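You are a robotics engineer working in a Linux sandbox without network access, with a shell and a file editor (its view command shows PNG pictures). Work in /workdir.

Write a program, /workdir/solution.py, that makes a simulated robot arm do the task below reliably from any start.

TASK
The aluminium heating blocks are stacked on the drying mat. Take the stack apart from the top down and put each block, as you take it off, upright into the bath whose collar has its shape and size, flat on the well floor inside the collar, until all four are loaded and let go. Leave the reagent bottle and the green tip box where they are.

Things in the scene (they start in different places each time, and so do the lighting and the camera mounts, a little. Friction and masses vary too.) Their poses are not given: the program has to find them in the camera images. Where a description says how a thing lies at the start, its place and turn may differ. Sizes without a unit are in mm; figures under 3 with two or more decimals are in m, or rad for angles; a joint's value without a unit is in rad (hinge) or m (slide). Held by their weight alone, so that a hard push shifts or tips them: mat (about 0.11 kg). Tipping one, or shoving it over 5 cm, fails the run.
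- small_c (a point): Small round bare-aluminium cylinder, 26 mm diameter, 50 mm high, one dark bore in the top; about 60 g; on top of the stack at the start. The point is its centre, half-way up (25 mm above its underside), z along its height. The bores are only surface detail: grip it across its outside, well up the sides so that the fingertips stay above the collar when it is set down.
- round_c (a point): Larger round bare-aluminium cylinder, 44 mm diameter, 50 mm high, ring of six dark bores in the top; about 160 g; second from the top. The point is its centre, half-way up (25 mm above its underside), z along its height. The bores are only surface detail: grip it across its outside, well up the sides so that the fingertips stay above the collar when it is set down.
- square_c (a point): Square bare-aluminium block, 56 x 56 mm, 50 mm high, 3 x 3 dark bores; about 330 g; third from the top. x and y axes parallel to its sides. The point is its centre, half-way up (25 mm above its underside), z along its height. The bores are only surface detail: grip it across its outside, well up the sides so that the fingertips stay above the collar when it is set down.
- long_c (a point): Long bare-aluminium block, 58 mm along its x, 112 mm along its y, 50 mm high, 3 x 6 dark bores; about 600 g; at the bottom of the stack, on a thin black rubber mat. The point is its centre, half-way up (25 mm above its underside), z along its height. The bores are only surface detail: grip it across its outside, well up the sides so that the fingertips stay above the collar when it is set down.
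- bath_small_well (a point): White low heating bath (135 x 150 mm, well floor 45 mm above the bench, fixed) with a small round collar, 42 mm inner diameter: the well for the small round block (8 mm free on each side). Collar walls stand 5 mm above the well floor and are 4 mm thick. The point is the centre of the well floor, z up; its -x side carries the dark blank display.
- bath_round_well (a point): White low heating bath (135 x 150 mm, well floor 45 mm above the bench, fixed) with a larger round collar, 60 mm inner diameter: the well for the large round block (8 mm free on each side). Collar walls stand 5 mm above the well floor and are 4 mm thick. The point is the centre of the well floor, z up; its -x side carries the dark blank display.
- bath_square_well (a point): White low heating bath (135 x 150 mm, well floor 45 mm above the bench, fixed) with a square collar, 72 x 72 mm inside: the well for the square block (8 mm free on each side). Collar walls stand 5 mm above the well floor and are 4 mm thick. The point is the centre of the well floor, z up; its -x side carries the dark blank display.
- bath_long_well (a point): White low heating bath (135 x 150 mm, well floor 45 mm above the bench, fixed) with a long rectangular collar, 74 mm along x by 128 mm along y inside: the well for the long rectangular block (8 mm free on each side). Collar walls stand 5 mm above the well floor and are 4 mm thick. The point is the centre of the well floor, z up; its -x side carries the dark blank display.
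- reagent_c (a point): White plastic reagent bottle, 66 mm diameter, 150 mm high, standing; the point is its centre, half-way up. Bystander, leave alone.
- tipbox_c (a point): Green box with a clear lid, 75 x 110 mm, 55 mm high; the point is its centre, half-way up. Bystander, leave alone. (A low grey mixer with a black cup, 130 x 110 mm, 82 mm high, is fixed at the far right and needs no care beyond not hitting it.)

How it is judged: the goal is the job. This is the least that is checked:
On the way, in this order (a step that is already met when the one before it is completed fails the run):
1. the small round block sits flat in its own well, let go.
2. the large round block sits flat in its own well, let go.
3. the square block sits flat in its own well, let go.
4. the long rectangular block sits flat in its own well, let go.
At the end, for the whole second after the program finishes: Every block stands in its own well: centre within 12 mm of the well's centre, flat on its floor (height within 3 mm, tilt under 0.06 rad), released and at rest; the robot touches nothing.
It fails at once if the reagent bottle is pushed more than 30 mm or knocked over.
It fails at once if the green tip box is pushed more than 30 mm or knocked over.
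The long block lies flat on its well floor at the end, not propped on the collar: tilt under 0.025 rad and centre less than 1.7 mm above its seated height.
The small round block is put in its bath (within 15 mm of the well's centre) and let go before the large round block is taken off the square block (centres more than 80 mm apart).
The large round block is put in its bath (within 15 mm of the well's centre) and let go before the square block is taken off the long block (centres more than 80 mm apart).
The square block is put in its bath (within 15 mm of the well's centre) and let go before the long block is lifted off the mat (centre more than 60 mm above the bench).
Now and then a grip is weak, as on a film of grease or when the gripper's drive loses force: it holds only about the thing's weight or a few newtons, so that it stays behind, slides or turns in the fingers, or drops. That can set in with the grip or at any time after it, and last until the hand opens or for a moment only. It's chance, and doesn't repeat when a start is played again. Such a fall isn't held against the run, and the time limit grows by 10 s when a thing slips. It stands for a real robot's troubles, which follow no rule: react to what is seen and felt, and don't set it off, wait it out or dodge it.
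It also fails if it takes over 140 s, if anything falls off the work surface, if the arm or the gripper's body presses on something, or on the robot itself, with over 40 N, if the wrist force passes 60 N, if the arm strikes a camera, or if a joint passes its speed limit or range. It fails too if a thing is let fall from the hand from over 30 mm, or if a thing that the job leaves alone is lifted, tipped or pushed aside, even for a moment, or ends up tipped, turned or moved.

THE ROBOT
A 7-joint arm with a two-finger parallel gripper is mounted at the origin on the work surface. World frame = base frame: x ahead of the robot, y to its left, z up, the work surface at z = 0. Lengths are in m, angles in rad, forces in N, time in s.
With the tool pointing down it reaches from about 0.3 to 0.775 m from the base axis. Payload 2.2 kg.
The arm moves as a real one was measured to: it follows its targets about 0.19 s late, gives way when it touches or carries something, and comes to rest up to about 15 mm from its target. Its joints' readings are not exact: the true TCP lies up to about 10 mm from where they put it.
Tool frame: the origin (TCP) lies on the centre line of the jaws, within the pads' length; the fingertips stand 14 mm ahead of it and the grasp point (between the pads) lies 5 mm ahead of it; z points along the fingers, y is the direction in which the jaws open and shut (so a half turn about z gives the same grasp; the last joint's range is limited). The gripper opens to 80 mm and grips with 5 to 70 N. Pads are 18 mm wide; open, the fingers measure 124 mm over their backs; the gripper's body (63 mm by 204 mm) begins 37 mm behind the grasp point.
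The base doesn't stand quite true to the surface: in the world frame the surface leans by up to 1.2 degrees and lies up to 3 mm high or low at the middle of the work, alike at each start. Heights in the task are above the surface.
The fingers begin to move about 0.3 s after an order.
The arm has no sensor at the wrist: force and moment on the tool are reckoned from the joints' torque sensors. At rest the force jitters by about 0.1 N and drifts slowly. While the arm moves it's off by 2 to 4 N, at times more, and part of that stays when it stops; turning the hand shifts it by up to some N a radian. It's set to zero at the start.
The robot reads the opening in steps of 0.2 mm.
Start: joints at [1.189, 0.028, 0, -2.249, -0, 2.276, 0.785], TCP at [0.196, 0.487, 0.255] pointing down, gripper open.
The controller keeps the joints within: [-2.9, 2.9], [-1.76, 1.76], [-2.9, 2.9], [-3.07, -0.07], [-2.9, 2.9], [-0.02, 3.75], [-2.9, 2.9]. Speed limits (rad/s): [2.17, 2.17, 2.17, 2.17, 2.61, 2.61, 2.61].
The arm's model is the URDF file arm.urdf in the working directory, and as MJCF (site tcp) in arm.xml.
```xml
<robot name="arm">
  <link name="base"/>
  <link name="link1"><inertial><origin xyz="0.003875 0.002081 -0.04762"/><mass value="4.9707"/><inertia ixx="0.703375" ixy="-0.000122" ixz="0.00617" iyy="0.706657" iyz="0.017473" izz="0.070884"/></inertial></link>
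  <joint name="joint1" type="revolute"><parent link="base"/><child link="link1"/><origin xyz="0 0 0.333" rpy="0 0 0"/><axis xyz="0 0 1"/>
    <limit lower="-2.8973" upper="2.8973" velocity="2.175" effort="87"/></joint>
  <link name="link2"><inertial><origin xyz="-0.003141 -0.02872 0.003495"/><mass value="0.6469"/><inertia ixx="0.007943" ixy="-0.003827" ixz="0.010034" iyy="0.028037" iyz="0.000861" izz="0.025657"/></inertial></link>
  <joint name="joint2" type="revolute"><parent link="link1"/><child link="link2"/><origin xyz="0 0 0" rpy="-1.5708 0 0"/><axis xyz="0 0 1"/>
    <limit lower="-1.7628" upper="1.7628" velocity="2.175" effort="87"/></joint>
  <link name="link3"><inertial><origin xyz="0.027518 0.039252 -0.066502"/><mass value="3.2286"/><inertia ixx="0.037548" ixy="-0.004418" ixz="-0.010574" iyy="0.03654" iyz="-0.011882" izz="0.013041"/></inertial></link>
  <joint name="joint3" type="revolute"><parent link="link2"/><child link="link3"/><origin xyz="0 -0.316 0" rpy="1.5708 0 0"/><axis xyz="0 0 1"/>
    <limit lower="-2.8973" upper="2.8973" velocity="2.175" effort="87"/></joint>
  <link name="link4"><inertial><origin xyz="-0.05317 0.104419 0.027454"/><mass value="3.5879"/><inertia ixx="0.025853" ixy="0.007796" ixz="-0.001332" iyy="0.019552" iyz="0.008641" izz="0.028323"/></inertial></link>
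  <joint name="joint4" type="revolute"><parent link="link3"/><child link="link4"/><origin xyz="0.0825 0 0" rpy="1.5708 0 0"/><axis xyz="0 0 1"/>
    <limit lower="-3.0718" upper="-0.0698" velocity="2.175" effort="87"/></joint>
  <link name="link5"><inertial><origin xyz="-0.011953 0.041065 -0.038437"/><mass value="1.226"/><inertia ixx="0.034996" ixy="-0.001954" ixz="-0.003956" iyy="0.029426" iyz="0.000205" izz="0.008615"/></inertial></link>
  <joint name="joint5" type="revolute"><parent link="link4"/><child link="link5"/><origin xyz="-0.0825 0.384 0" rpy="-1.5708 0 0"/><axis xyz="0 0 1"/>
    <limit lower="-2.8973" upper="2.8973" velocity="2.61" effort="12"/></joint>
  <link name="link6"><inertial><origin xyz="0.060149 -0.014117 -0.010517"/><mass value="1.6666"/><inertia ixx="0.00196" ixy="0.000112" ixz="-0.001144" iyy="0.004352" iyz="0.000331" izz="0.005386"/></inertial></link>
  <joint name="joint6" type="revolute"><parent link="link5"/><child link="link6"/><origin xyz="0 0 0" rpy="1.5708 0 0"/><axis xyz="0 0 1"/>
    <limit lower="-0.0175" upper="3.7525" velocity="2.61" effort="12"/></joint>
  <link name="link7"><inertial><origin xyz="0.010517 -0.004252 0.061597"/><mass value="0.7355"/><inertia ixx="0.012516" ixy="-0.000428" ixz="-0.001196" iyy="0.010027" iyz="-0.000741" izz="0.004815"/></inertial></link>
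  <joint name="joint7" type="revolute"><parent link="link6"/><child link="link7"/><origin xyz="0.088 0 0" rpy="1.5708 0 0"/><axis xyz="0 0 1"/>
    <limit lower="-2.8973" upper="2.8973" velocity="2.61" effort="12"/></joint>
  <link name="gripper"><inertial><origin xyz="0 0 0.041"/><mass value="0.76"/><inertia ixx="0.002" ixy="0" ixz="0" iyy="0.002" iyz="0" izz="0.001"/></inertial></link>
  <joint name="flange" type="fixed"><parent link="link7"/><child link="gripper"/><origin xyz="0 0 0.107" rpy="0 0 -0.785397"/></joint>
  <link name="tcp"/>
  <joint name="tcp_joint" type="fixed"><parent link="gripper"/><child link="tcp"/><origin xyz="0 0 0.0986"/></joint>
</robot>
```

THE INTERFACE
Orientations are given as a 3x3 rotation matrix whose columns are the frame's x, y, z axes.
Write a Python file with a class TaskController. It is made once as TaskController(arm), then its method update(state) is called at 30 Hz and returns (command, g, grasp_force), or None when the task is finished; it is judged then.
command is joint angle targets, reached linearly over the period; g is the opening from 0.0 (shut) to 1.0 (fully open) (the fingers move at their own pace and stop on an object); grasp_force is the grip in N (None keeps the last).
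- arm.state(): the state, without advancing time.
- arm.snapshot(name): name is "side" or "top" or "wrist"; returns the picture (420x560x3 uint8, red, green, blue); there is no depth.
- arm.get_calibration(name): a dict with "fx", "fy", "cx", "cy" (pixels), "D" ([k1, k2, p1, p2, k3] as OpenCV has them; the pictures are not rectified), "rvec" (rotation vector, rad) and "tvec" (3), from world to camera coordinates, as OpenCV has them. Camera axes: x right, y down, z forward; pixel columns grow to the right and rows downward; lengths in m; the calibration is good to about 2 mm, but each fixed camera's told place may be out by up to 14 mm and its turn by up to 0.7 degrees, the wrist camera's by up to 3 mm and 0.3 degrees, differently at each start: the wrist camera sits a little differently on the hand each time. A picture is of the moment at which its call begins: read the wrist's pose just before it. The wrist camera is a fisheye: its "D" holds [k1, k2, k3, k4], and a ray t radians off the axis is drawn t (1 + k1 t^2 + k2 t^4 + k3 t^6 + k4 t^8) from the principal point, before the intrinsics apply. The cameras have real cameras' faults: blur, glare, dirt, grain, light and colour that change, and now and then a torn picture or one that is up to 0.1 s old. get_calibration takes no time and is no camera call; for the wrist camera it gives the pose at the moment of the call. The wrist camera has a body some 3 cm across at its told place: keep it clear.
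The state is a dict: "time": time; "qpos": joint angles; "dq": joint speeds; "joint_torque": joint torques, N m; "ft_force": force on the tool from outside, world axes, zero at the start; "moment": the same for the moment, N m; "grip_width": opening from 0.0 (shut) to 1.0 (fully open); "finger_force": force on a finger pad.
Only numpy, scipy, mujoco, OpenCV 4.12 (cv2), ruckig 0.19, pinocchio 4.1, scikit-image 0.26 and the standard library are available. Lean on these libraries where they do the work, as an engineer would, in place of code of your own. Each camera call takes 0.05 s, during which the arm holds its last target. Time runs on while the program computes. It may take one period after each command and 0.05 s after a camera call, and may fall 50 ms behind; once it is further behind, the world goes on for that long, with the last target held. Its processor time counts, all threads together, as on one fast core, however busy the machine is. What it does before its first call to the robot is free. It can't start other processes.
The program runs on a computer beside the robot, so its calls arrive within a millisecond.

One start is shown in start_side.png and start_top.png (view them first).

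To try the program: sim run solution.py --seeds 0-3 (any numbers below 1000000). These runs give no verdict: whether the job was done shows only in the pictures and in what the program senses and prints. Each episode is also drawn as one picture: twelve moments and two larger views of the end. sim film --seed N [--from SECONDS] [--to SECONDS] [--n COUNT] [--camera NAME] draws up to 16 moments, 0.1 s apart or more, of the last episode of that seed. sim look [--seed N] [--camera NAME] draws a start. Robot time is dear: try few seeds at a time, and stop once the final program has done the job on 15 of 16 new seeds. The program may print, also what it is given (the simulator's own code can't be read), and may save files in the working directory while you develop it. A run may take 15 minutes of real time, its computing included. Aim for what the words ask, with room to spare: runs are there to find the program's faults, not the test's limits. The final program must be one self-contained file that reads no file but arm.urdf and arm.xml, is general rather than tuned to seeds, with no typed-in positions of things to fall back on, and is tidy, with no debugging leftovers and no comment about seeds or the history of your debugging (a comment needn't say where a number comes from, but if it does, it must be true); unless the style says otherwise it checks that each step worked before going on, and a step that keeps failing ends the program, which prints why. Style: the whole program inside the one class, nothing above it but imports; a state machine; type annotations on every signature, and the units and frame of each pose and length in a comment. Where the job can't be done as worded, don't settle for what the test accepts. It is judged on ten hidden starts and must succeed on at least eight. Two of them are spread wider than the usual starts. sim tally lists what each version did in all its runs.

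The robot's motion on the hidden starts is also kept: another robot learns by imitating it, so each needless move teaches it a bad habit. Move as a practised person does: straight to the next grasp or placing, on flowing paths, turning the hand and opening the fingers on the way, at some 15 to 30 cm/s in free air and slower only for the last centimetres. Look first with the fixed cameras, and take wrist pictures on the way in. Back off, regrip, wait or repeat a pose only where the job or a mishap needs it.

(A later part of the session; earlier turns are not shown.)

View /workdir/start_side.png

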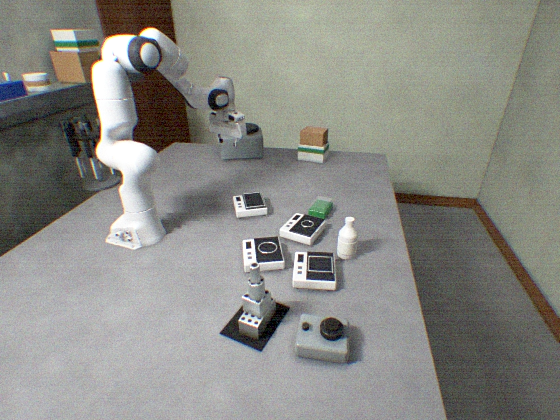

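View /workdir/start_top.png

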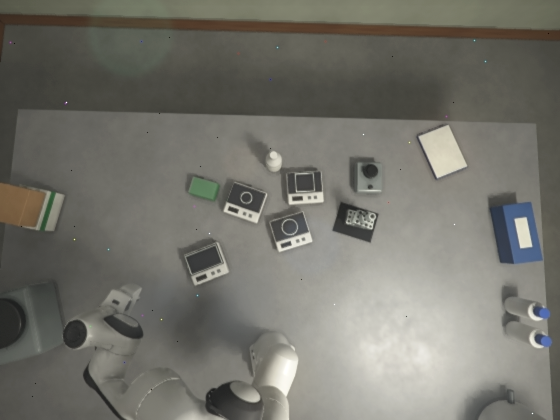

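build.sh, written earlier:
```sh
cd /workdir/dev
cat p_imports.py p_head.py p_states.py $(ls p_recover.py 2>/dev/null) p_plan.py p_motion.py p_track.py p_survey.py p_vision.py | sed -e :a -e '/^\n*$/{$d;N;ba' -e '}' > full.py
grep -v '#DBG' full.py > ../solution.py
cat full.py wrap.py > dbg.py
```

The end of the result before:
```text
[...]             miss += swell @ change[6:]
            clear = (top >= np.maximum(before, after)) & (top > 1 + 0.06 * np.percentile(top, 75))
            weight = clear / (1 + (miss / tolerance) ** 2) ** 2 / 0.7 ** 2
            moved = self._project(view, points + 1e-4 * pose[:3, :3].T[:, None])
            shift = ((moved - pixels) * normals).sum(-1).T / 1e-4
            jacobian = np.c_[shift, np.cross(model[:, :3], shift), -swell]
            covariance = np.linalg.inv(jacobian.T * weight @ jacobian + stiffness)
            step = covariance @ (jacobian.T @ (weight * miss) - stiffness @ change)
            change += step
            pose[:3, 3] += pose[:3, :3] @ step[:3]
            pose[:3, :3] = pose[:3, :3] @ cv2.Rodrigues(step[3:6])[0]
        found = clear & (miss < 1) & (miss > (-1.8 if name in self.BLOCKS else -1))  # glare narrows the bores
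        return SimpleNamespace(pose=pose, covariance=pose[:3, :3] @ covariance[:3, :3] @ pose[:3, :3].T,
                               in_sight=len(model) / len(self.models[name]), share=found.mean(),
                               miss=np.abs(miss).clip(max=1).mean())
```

```bash
cd /workdir && cat > /tmp/t2.py <<'X'
from off import *
d=load('r2');c=C(A(d['log'][-1]['st']));c.layout=d['layout'];c.note=lambda *a,**k:0
c.poses={k:v.copy() for k,v in d['poses'].items()};c.block='round';c.todo=['round','square','long']
p=c.poses['round'];print(p.round(3));b=c._bench_height(p[:2,3],c.poses);print('bench',b)
print('as recorded',c._choose_grip())
centre=c._apply(p,np.array([0,0,-.025]));p[2,3]+=b+.022-centre[2];print('put on the bench',c._choose_grip(),c.goal.round(3))
X
OMP_NUM_THREADS=1 PYTHONPATH=dev python /tmp/t2.py
```

```text
Traceback (most recent call last):
  File "/tmp/t2.py", line 1, in <module>
    from off import *
  File "/workdir/dev/off.py", line 1, in <module>
    import sys,pickle,time,numpy as np,cv2
ModuleNotFoundError: No module named 'cv2'
```

```bash
cd /workdir && echo $PYTHONPATH; cp /tmp/t2.py dev/t2.py; OMP_NUM_THREADS=1 python dev/t2.py
```

```text
[[-0.564 -0.418 -0.712  0.326]
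 [-0.581 -0.412  0.702  0.367]
 [-0.587  0.81  -0.01   0.013]
 [ 0.     0.     0.     1.   ]]
bench 0.0045265893059088305
as recorded 0.0728594627572414
put on the bench 0.030563926276108978 [ 0.34   0.354  0.03   2.3    0.799 -0.09 ]
```

```bash
cd /workdir && cat > dev/e9.py <<'X'
from ed import *
sub('p_states',
"""                self.unchecked, self.outlined = self.todo.pop(0), None
""","""                self.unchecked, self.outlined = self.todo.pop(0), None
            else:  # it rests on the bench, however it sat in the fingers
                self.poses[self.block][2, 3] = self.stopover[2, 3]
""",
"""        aside = np.linalg.norm(np.cross(self.aim[:3] - hand[:3, 3], hand[:3, 2]))
        return bool(self.opening > self._wide() - 0.006 and aside < 0.012 and np.abs(self.aim - self.goal)[3:].max() < 0.2)
""","""        aside = np.linalg.norm(np.cross(self.aim[:3] - hand[:3, 3], hand[:3, 2]))  # m
        askew = np.abs(self.aim - self.goal)[3:].max()  # rad
        return bool(self.opening > self._wide() - 0.006 and aside < 0.012 and askew < 0.2)
""",
"""None] | None) -> None:
""","""None] | None) -> None:
        \"\"\"Switch to a state; None ends the program.\"\"\"
""",
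"""    def _stop(self, reason: str) -> None:
""","""    def _stop(self, reason: str) -> None:
        \"\"\"Give up, saying why.\"\"\"
""",
"""    def _start_approach(self) -> None:
""","""    def _start_approach(self) -> None:
        \"\"\"Choose a grip, and plan the way to just short of it along the hand's z.\"\"\"
""",
"self._plan_route(self.goal + 0.088 * back)","self._plan_route(self.goal + 0.088 * back)  # m; from there on the way is straight",
"self._plan_route(self.goal + 0.05 * self.UP, rise)","self._plan_route(self.goal + 0.05 * self.UP, rise)  # m; from there on the way is straight down",
"""        height = self.hand[2, 3] - self.goal[2]
        view""","""        height = self.hand[2, 3] - self.goal[2]  # m above the grasp
        view""",
"""        height = self.hand[2, 3] - self.goal[2]
        if not""","""        height = self.hand[2, 3] - self.goal[2]  # m above the placing
        if not""")
sub('p_survey',
"nearest = min(self.layout, key=lambda name: np.linalg.norm(self.layout[name][:3, 3] - spot))",
"_, nearest = min((np.linalg.norm(pose[:3, 3] - spot), name) for name, pose in self.layout.items())")
X
python dev/e9.py && sh dev/build.sh && awk 'length>120' solution.py; grep -n -i "seed\|DBG\|lambda\|note(\|pickle\|open(" solution.py; python -m py_compile solution.py && md5sum solution.py && sim run solution.py --seeds 100-103
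```

```text
a68fe10af1c51b05c105ec9461b9114b  solution.py
seed 100: ran (34.22 s, 0.53 s of it while the program computed)
  peaks (forces smoothed over 0.04 s; joint_speed as a share of its limit): {'wrist_N': 11.04, 'joint_speed': 0.35}
  printed:
    All four blocks are in their baths.
seed 101: ran (32.77 s, 0.61 s of it while the program computed)
  peaks (forces smoothed over 0.04 s; joint_speed as a share of its limit): {'wrist_N': 9.21, 'joint_speed': 0.48}
  printed:
    All four blocks are in their baths.
seed 102: ran (34.54 s, 0.56 s of it while the program computed)
  peaks (forces smoothed over 0.04 s; joint_speed as a share of its limit): {'wrist_N': 7.53, 'joint_speed': 0.41}
  printed:
    All four blocks are in their baths.
seed 103: ran (32.98 s, 0.57 s of it while the program computed)
  peaks (forces smoothed over 0.04 s; joint_speed as a share of its limit): {'wrist_N': 6.77, 'joint_speed': 0.45}
  printed:
    At 18.5 s the square block needs another try: the grip went slack.
    All four blocks are in their baths.
seed 100 drawn, picture: /workdir/pics/film_108_100.png
seed 101 drawn, picture: /workdir/pics/film_108_101.png
seed 102 drawn, picture: /workdir/pics/film_108_102.png
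seed 103 drawn, picture: /workdir/pics/film_108_103.png
4 run
```

View /workdir/pics/film_108_100.png

```bash
cd /workdir && python -c "
import cv2;print(cv2.imread('pics/film_108_100.png').shape)"
```

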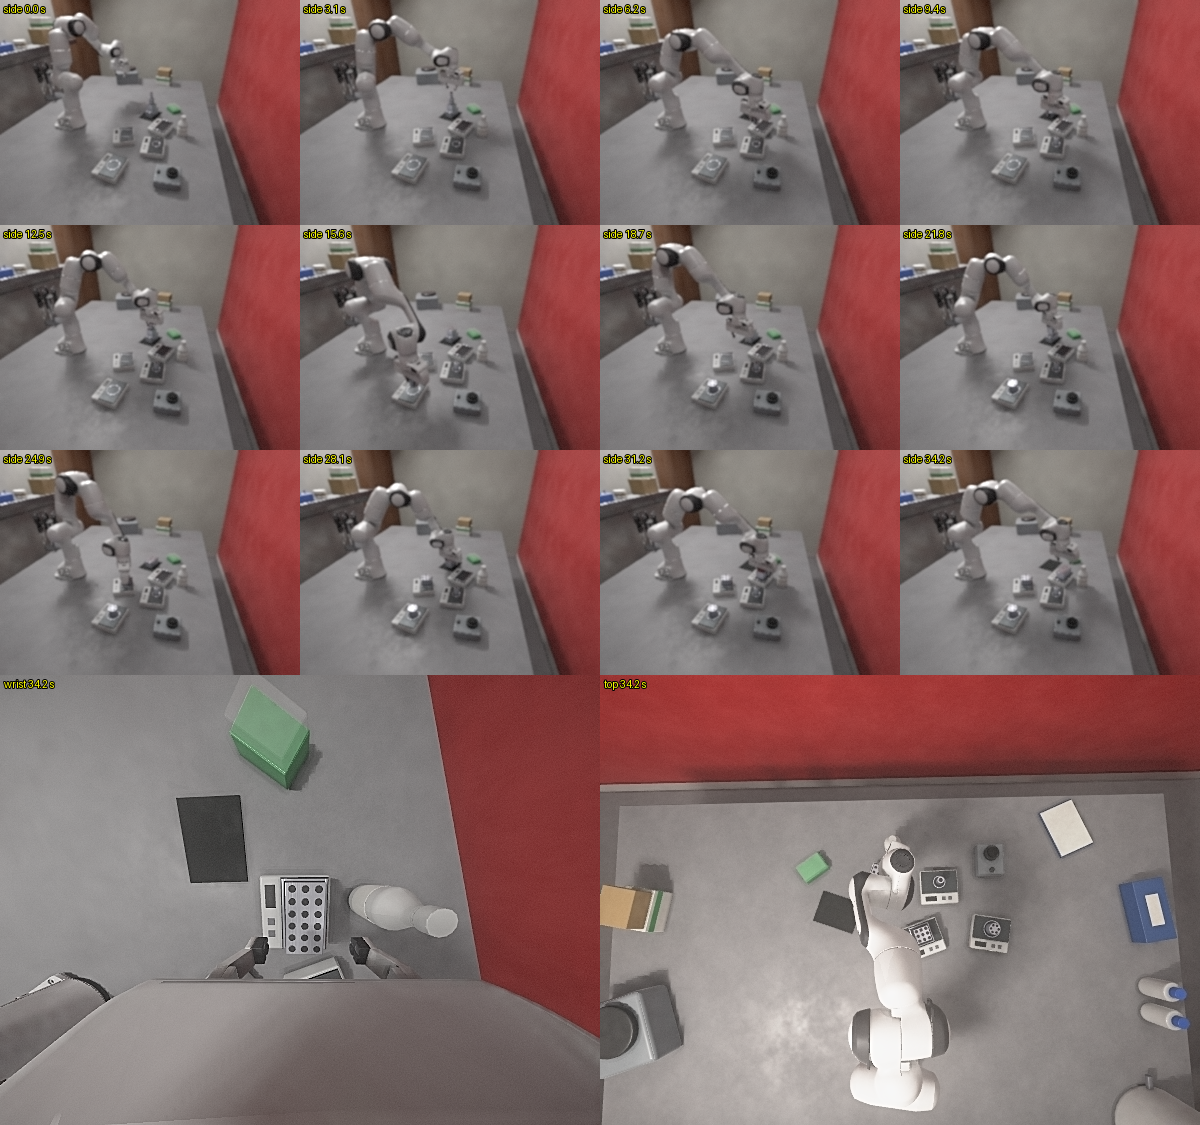

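```text
(1125, 1200, 3)
```

```bash
cd /workdir && sim run solution.py --seeds 104-109
```

```text
seed 104: ran (35.3 s, 0.47 s of it while the program computed)
  peaks (forces smoothed over 0.04 s; joint_speed as a share of its limit): {'wrist_N': 8.03, 'joint_speed': 0.34}
  printed:
    All four blocks are in their baths.
seed 105: ran (31.83 s, 0.45 s of it while the program computed)
  peaks (forces smoothed over 0.04 s; joint_speed as a share of its limit): {'wrist_N': 7.36, 'joint_speed': 0.37}
  printed:
    All four blocks are in their baths.
seed 106: ran (31.33 s, 0.45 s of it while the program computed)
  peaks (forces smoothed over 0.04 s; joint_speed as a share of its limit): {'wrist_N': 7.33, 'joint_speed': 0.41}
  printed:
    All four blocks are in their baths.
seed 107: ran (32.0 s, 0.47 s of it while the program computed)
  peaks (forces smoothed over 0.04 s; joint_speed as a share of its limit): {'wrist_N': 6.93, 'joint_speed': 0.55}
  printed:
    All four blocks are in their baths.
seed 108: ran (33.18 s, 0.58 s of it while the program computed)
  peaks (forces smoothed over 0.04 s; joint_speed as a share of its limit): {'wrist_N': 8.44, 'joint_speed': 0.31}
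  printed:
    All four blocks are in their baths.
seed 109: ran (34.42 s, 0.57 s of it while the program computed)
  peaks (forces smoothed over 0.04 s; joint_speed as a share of its limit): {'wrist_N': 8.18, 'joint_speed': 0.4}
  printed:
    All four blocks are in their baths.
seed 104 drawn, picture: /workdir/pics/film_114_104.png
seed 105 drawn, picture: /workdir/pics/film_114_105.png
seed 106 drawn, picture: /workdir/pics/film_114_106.png
seed 107 drawn, picture: /workdir/pics/film_114_107.png
seed 108 drawn, picture: /workdir/pics/film_114_108.png
seed 109 drawn, picture: /workdir/pics/film_114_109.png
6 run
```

```bash
cd /workdir && sim run solution.py --seeds 110-115; sim tally | tail -3; python - <<'X'
import cv2,glob,numpy as np
for k in range(4):
    rows=[]
    for s in range(100+4*k,104+4*k):
        im=cv2.imread(glob.glob(f'pics/film_*_{s}.png')[0])[675:]
        w=im[100:360,170:450];t=im[110:370,740:1080]
        r=cv2.resize(np.hstack([w,t]),None,fx=1.4,fy=1.4,interpolation=cv2.INTER_CUBIC);cv2.putText(r,str(s),(5,22),0,.7,(0,255,255),2);rows.append(r)
    cv2.imwrite(f'pics/end{k}.png',np.vstack([np.hstack(rows[:2]),np.hstack(rows[2:])]))
X
```

```text
seed 110: ran (30.79 s, 0.47 s of it while the program computed)
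  peaks (forces smoothed over 0.04 s; joint_speed as a share of its limit): {'wrist_N': 7.71, 'joint_speed': 0.54}
  printed:
    All four blocks are in their baths.
seed 111: ran (32.07 s, 0.61 s of it while the program computed)
  peaks (forces smoothed over 0.04 s; joint_speed as a share of its limit): {'wrist_N': 7.85, 'joint_speed': 0.38}
  printed:
    All four blocks are in their baths.
seed 112: ran (30.57 s, 0.57 s of it while the program computed)
  peaks (forces smoothed over 0.04 s; joint_speed as a share of its limit): {'wrist_N': 8.1, 'joint_speed': 0.5}
  printed:
    All four blocks are in their baths.
seed 113: ran (30.49 s, 0.51 s of it while the program computed)
  peaks (forces smoothed over 0.04 s; joint_speed as a share of its limit): {'wrist_N': 8.07, 'joint_speed': 0.47}
  printed:
    All four blocks are in their baths.
seed 114: ran (33.22 s, 0.58 s of it while the program computed)
  peaks (forces smoothed over 0.04 s; joint_speed as a share of its limit): {'wrist_N': 8.92, 'joint_speed': 0.57}
  printed:
    All four blocks are in their baths.
seed 115: ran (33.15 s, 0.55 s of it while the program computed)
  peaks (forces smoothed over 0.04 s; joint_speed as a share of its limit): {'wrist_N': 7.73, 'joint_speed': 0.5}
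  printed:
    All four blocks are in their baths.
seed 110 drawn, picture: /workdir/pics/film_120_110.png
seed 111 drawn, picture: /workdir/pics/film_120_111.png
seed 112 drawn, picture: /workdir/pics/film_120_112.png
seed 113 drawn, picture: /workdir/pics/film_120_113.png
seed 114 drawn, picture: /workdir/pics/film_120_114.png
seed 115 drawn, picture: /workdir/pics/film_120_115.png
6 run
version 12, dev/inj.py: 2 runs, on seeds 1-2; peak wrist force 12 N, highest fall 96 mm, largest shift of a thing to be left alone 98 mm
version 13, dev/dbg.py: 8 runs, on seeds 24-31; peak wrist force 8 N, highest fall 0 mm, largest shift of a thing to be left alone 0 mm
version 14, solution.py as it stands: 16 runs, on seeds 100-115; peak wrist force 11 N, highest fall 0 mm, largest shift of a thing to be left alone 0 mm
```

View /workdir/pics/end0.png

View /workdir/pics/end1.png

View /workdir/pics/end2.png

View /workdir/pics/end3.png

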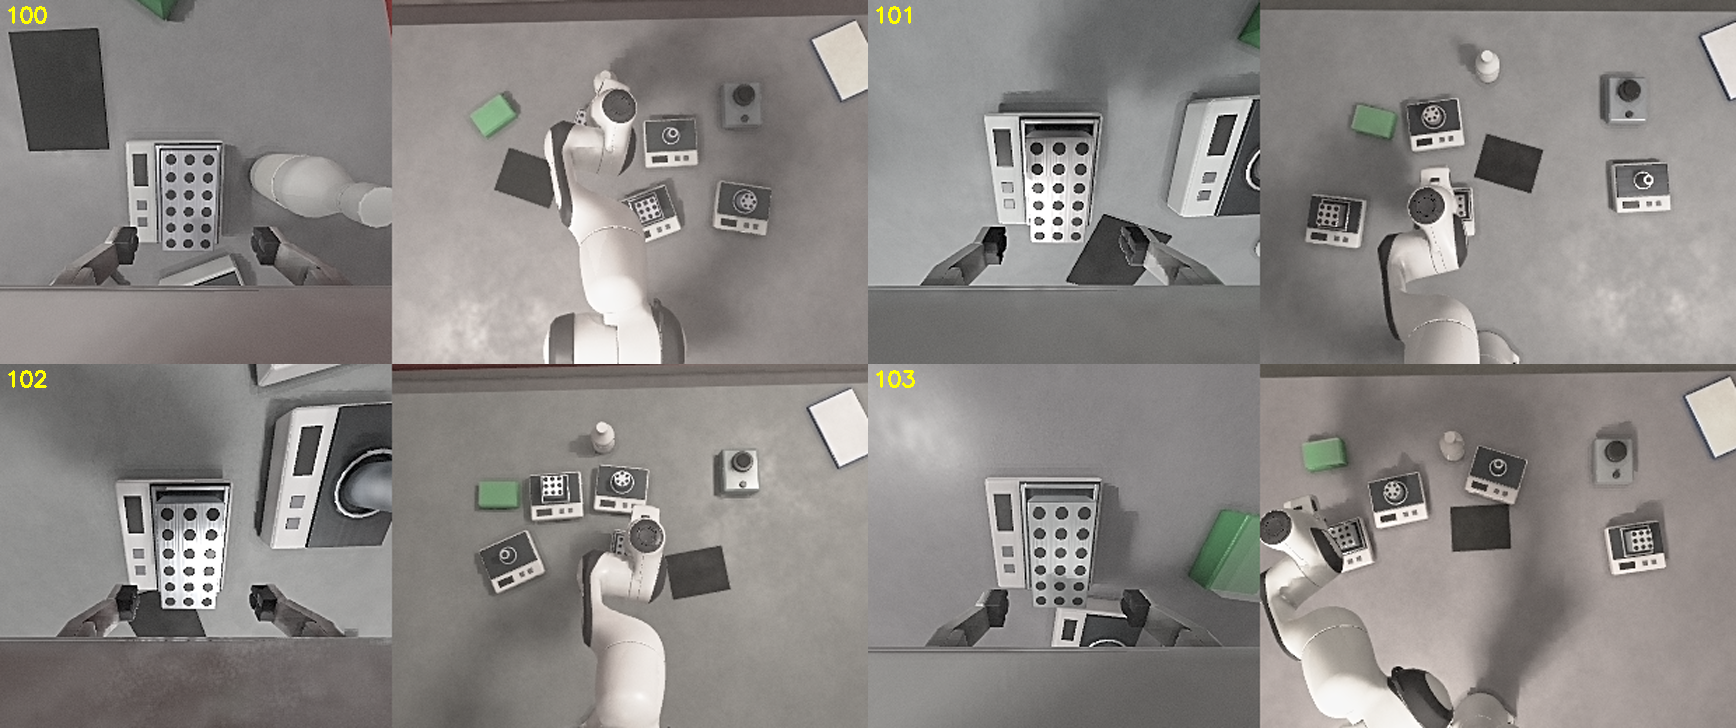

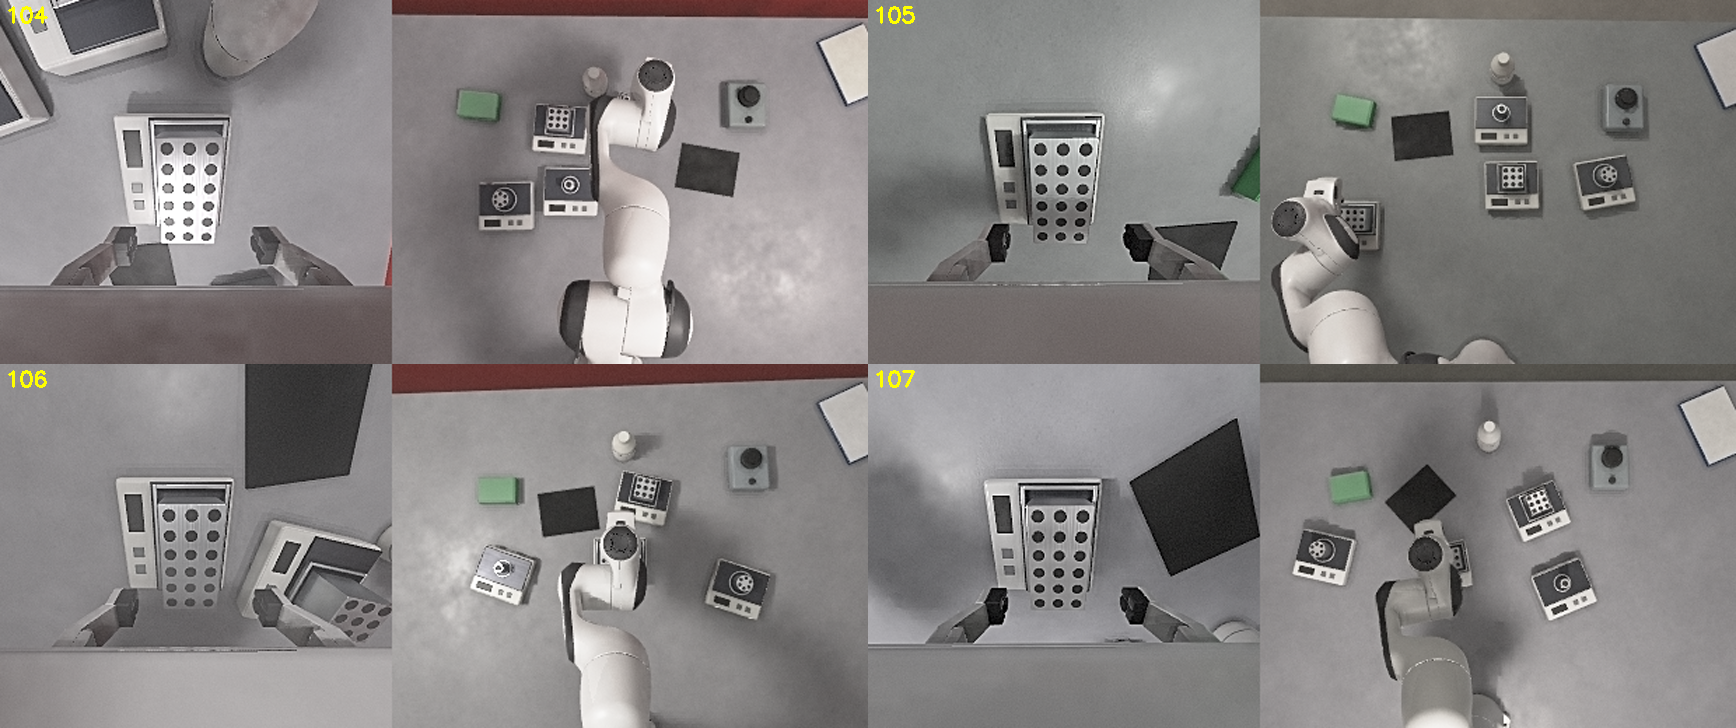

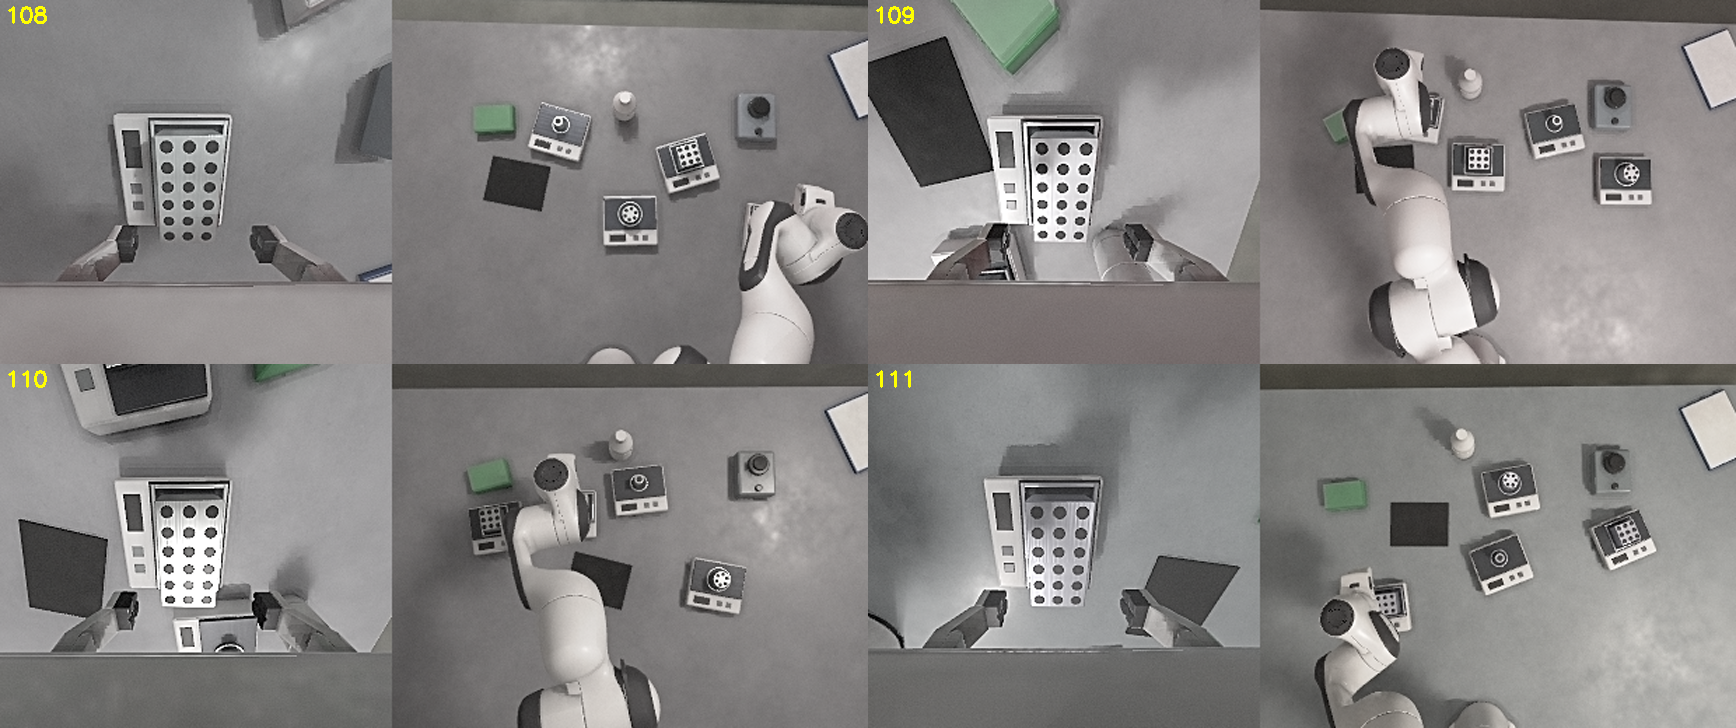

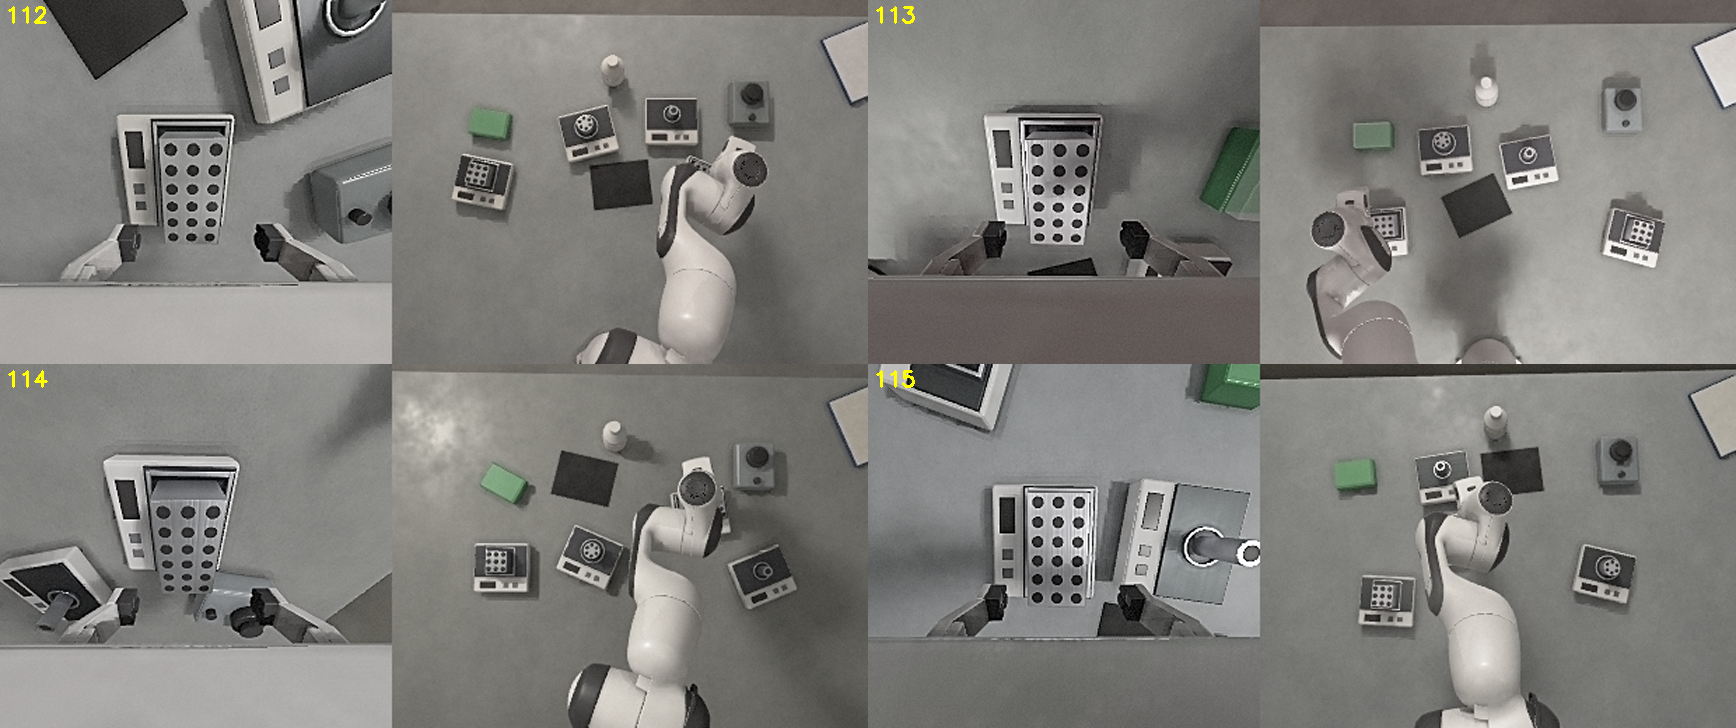

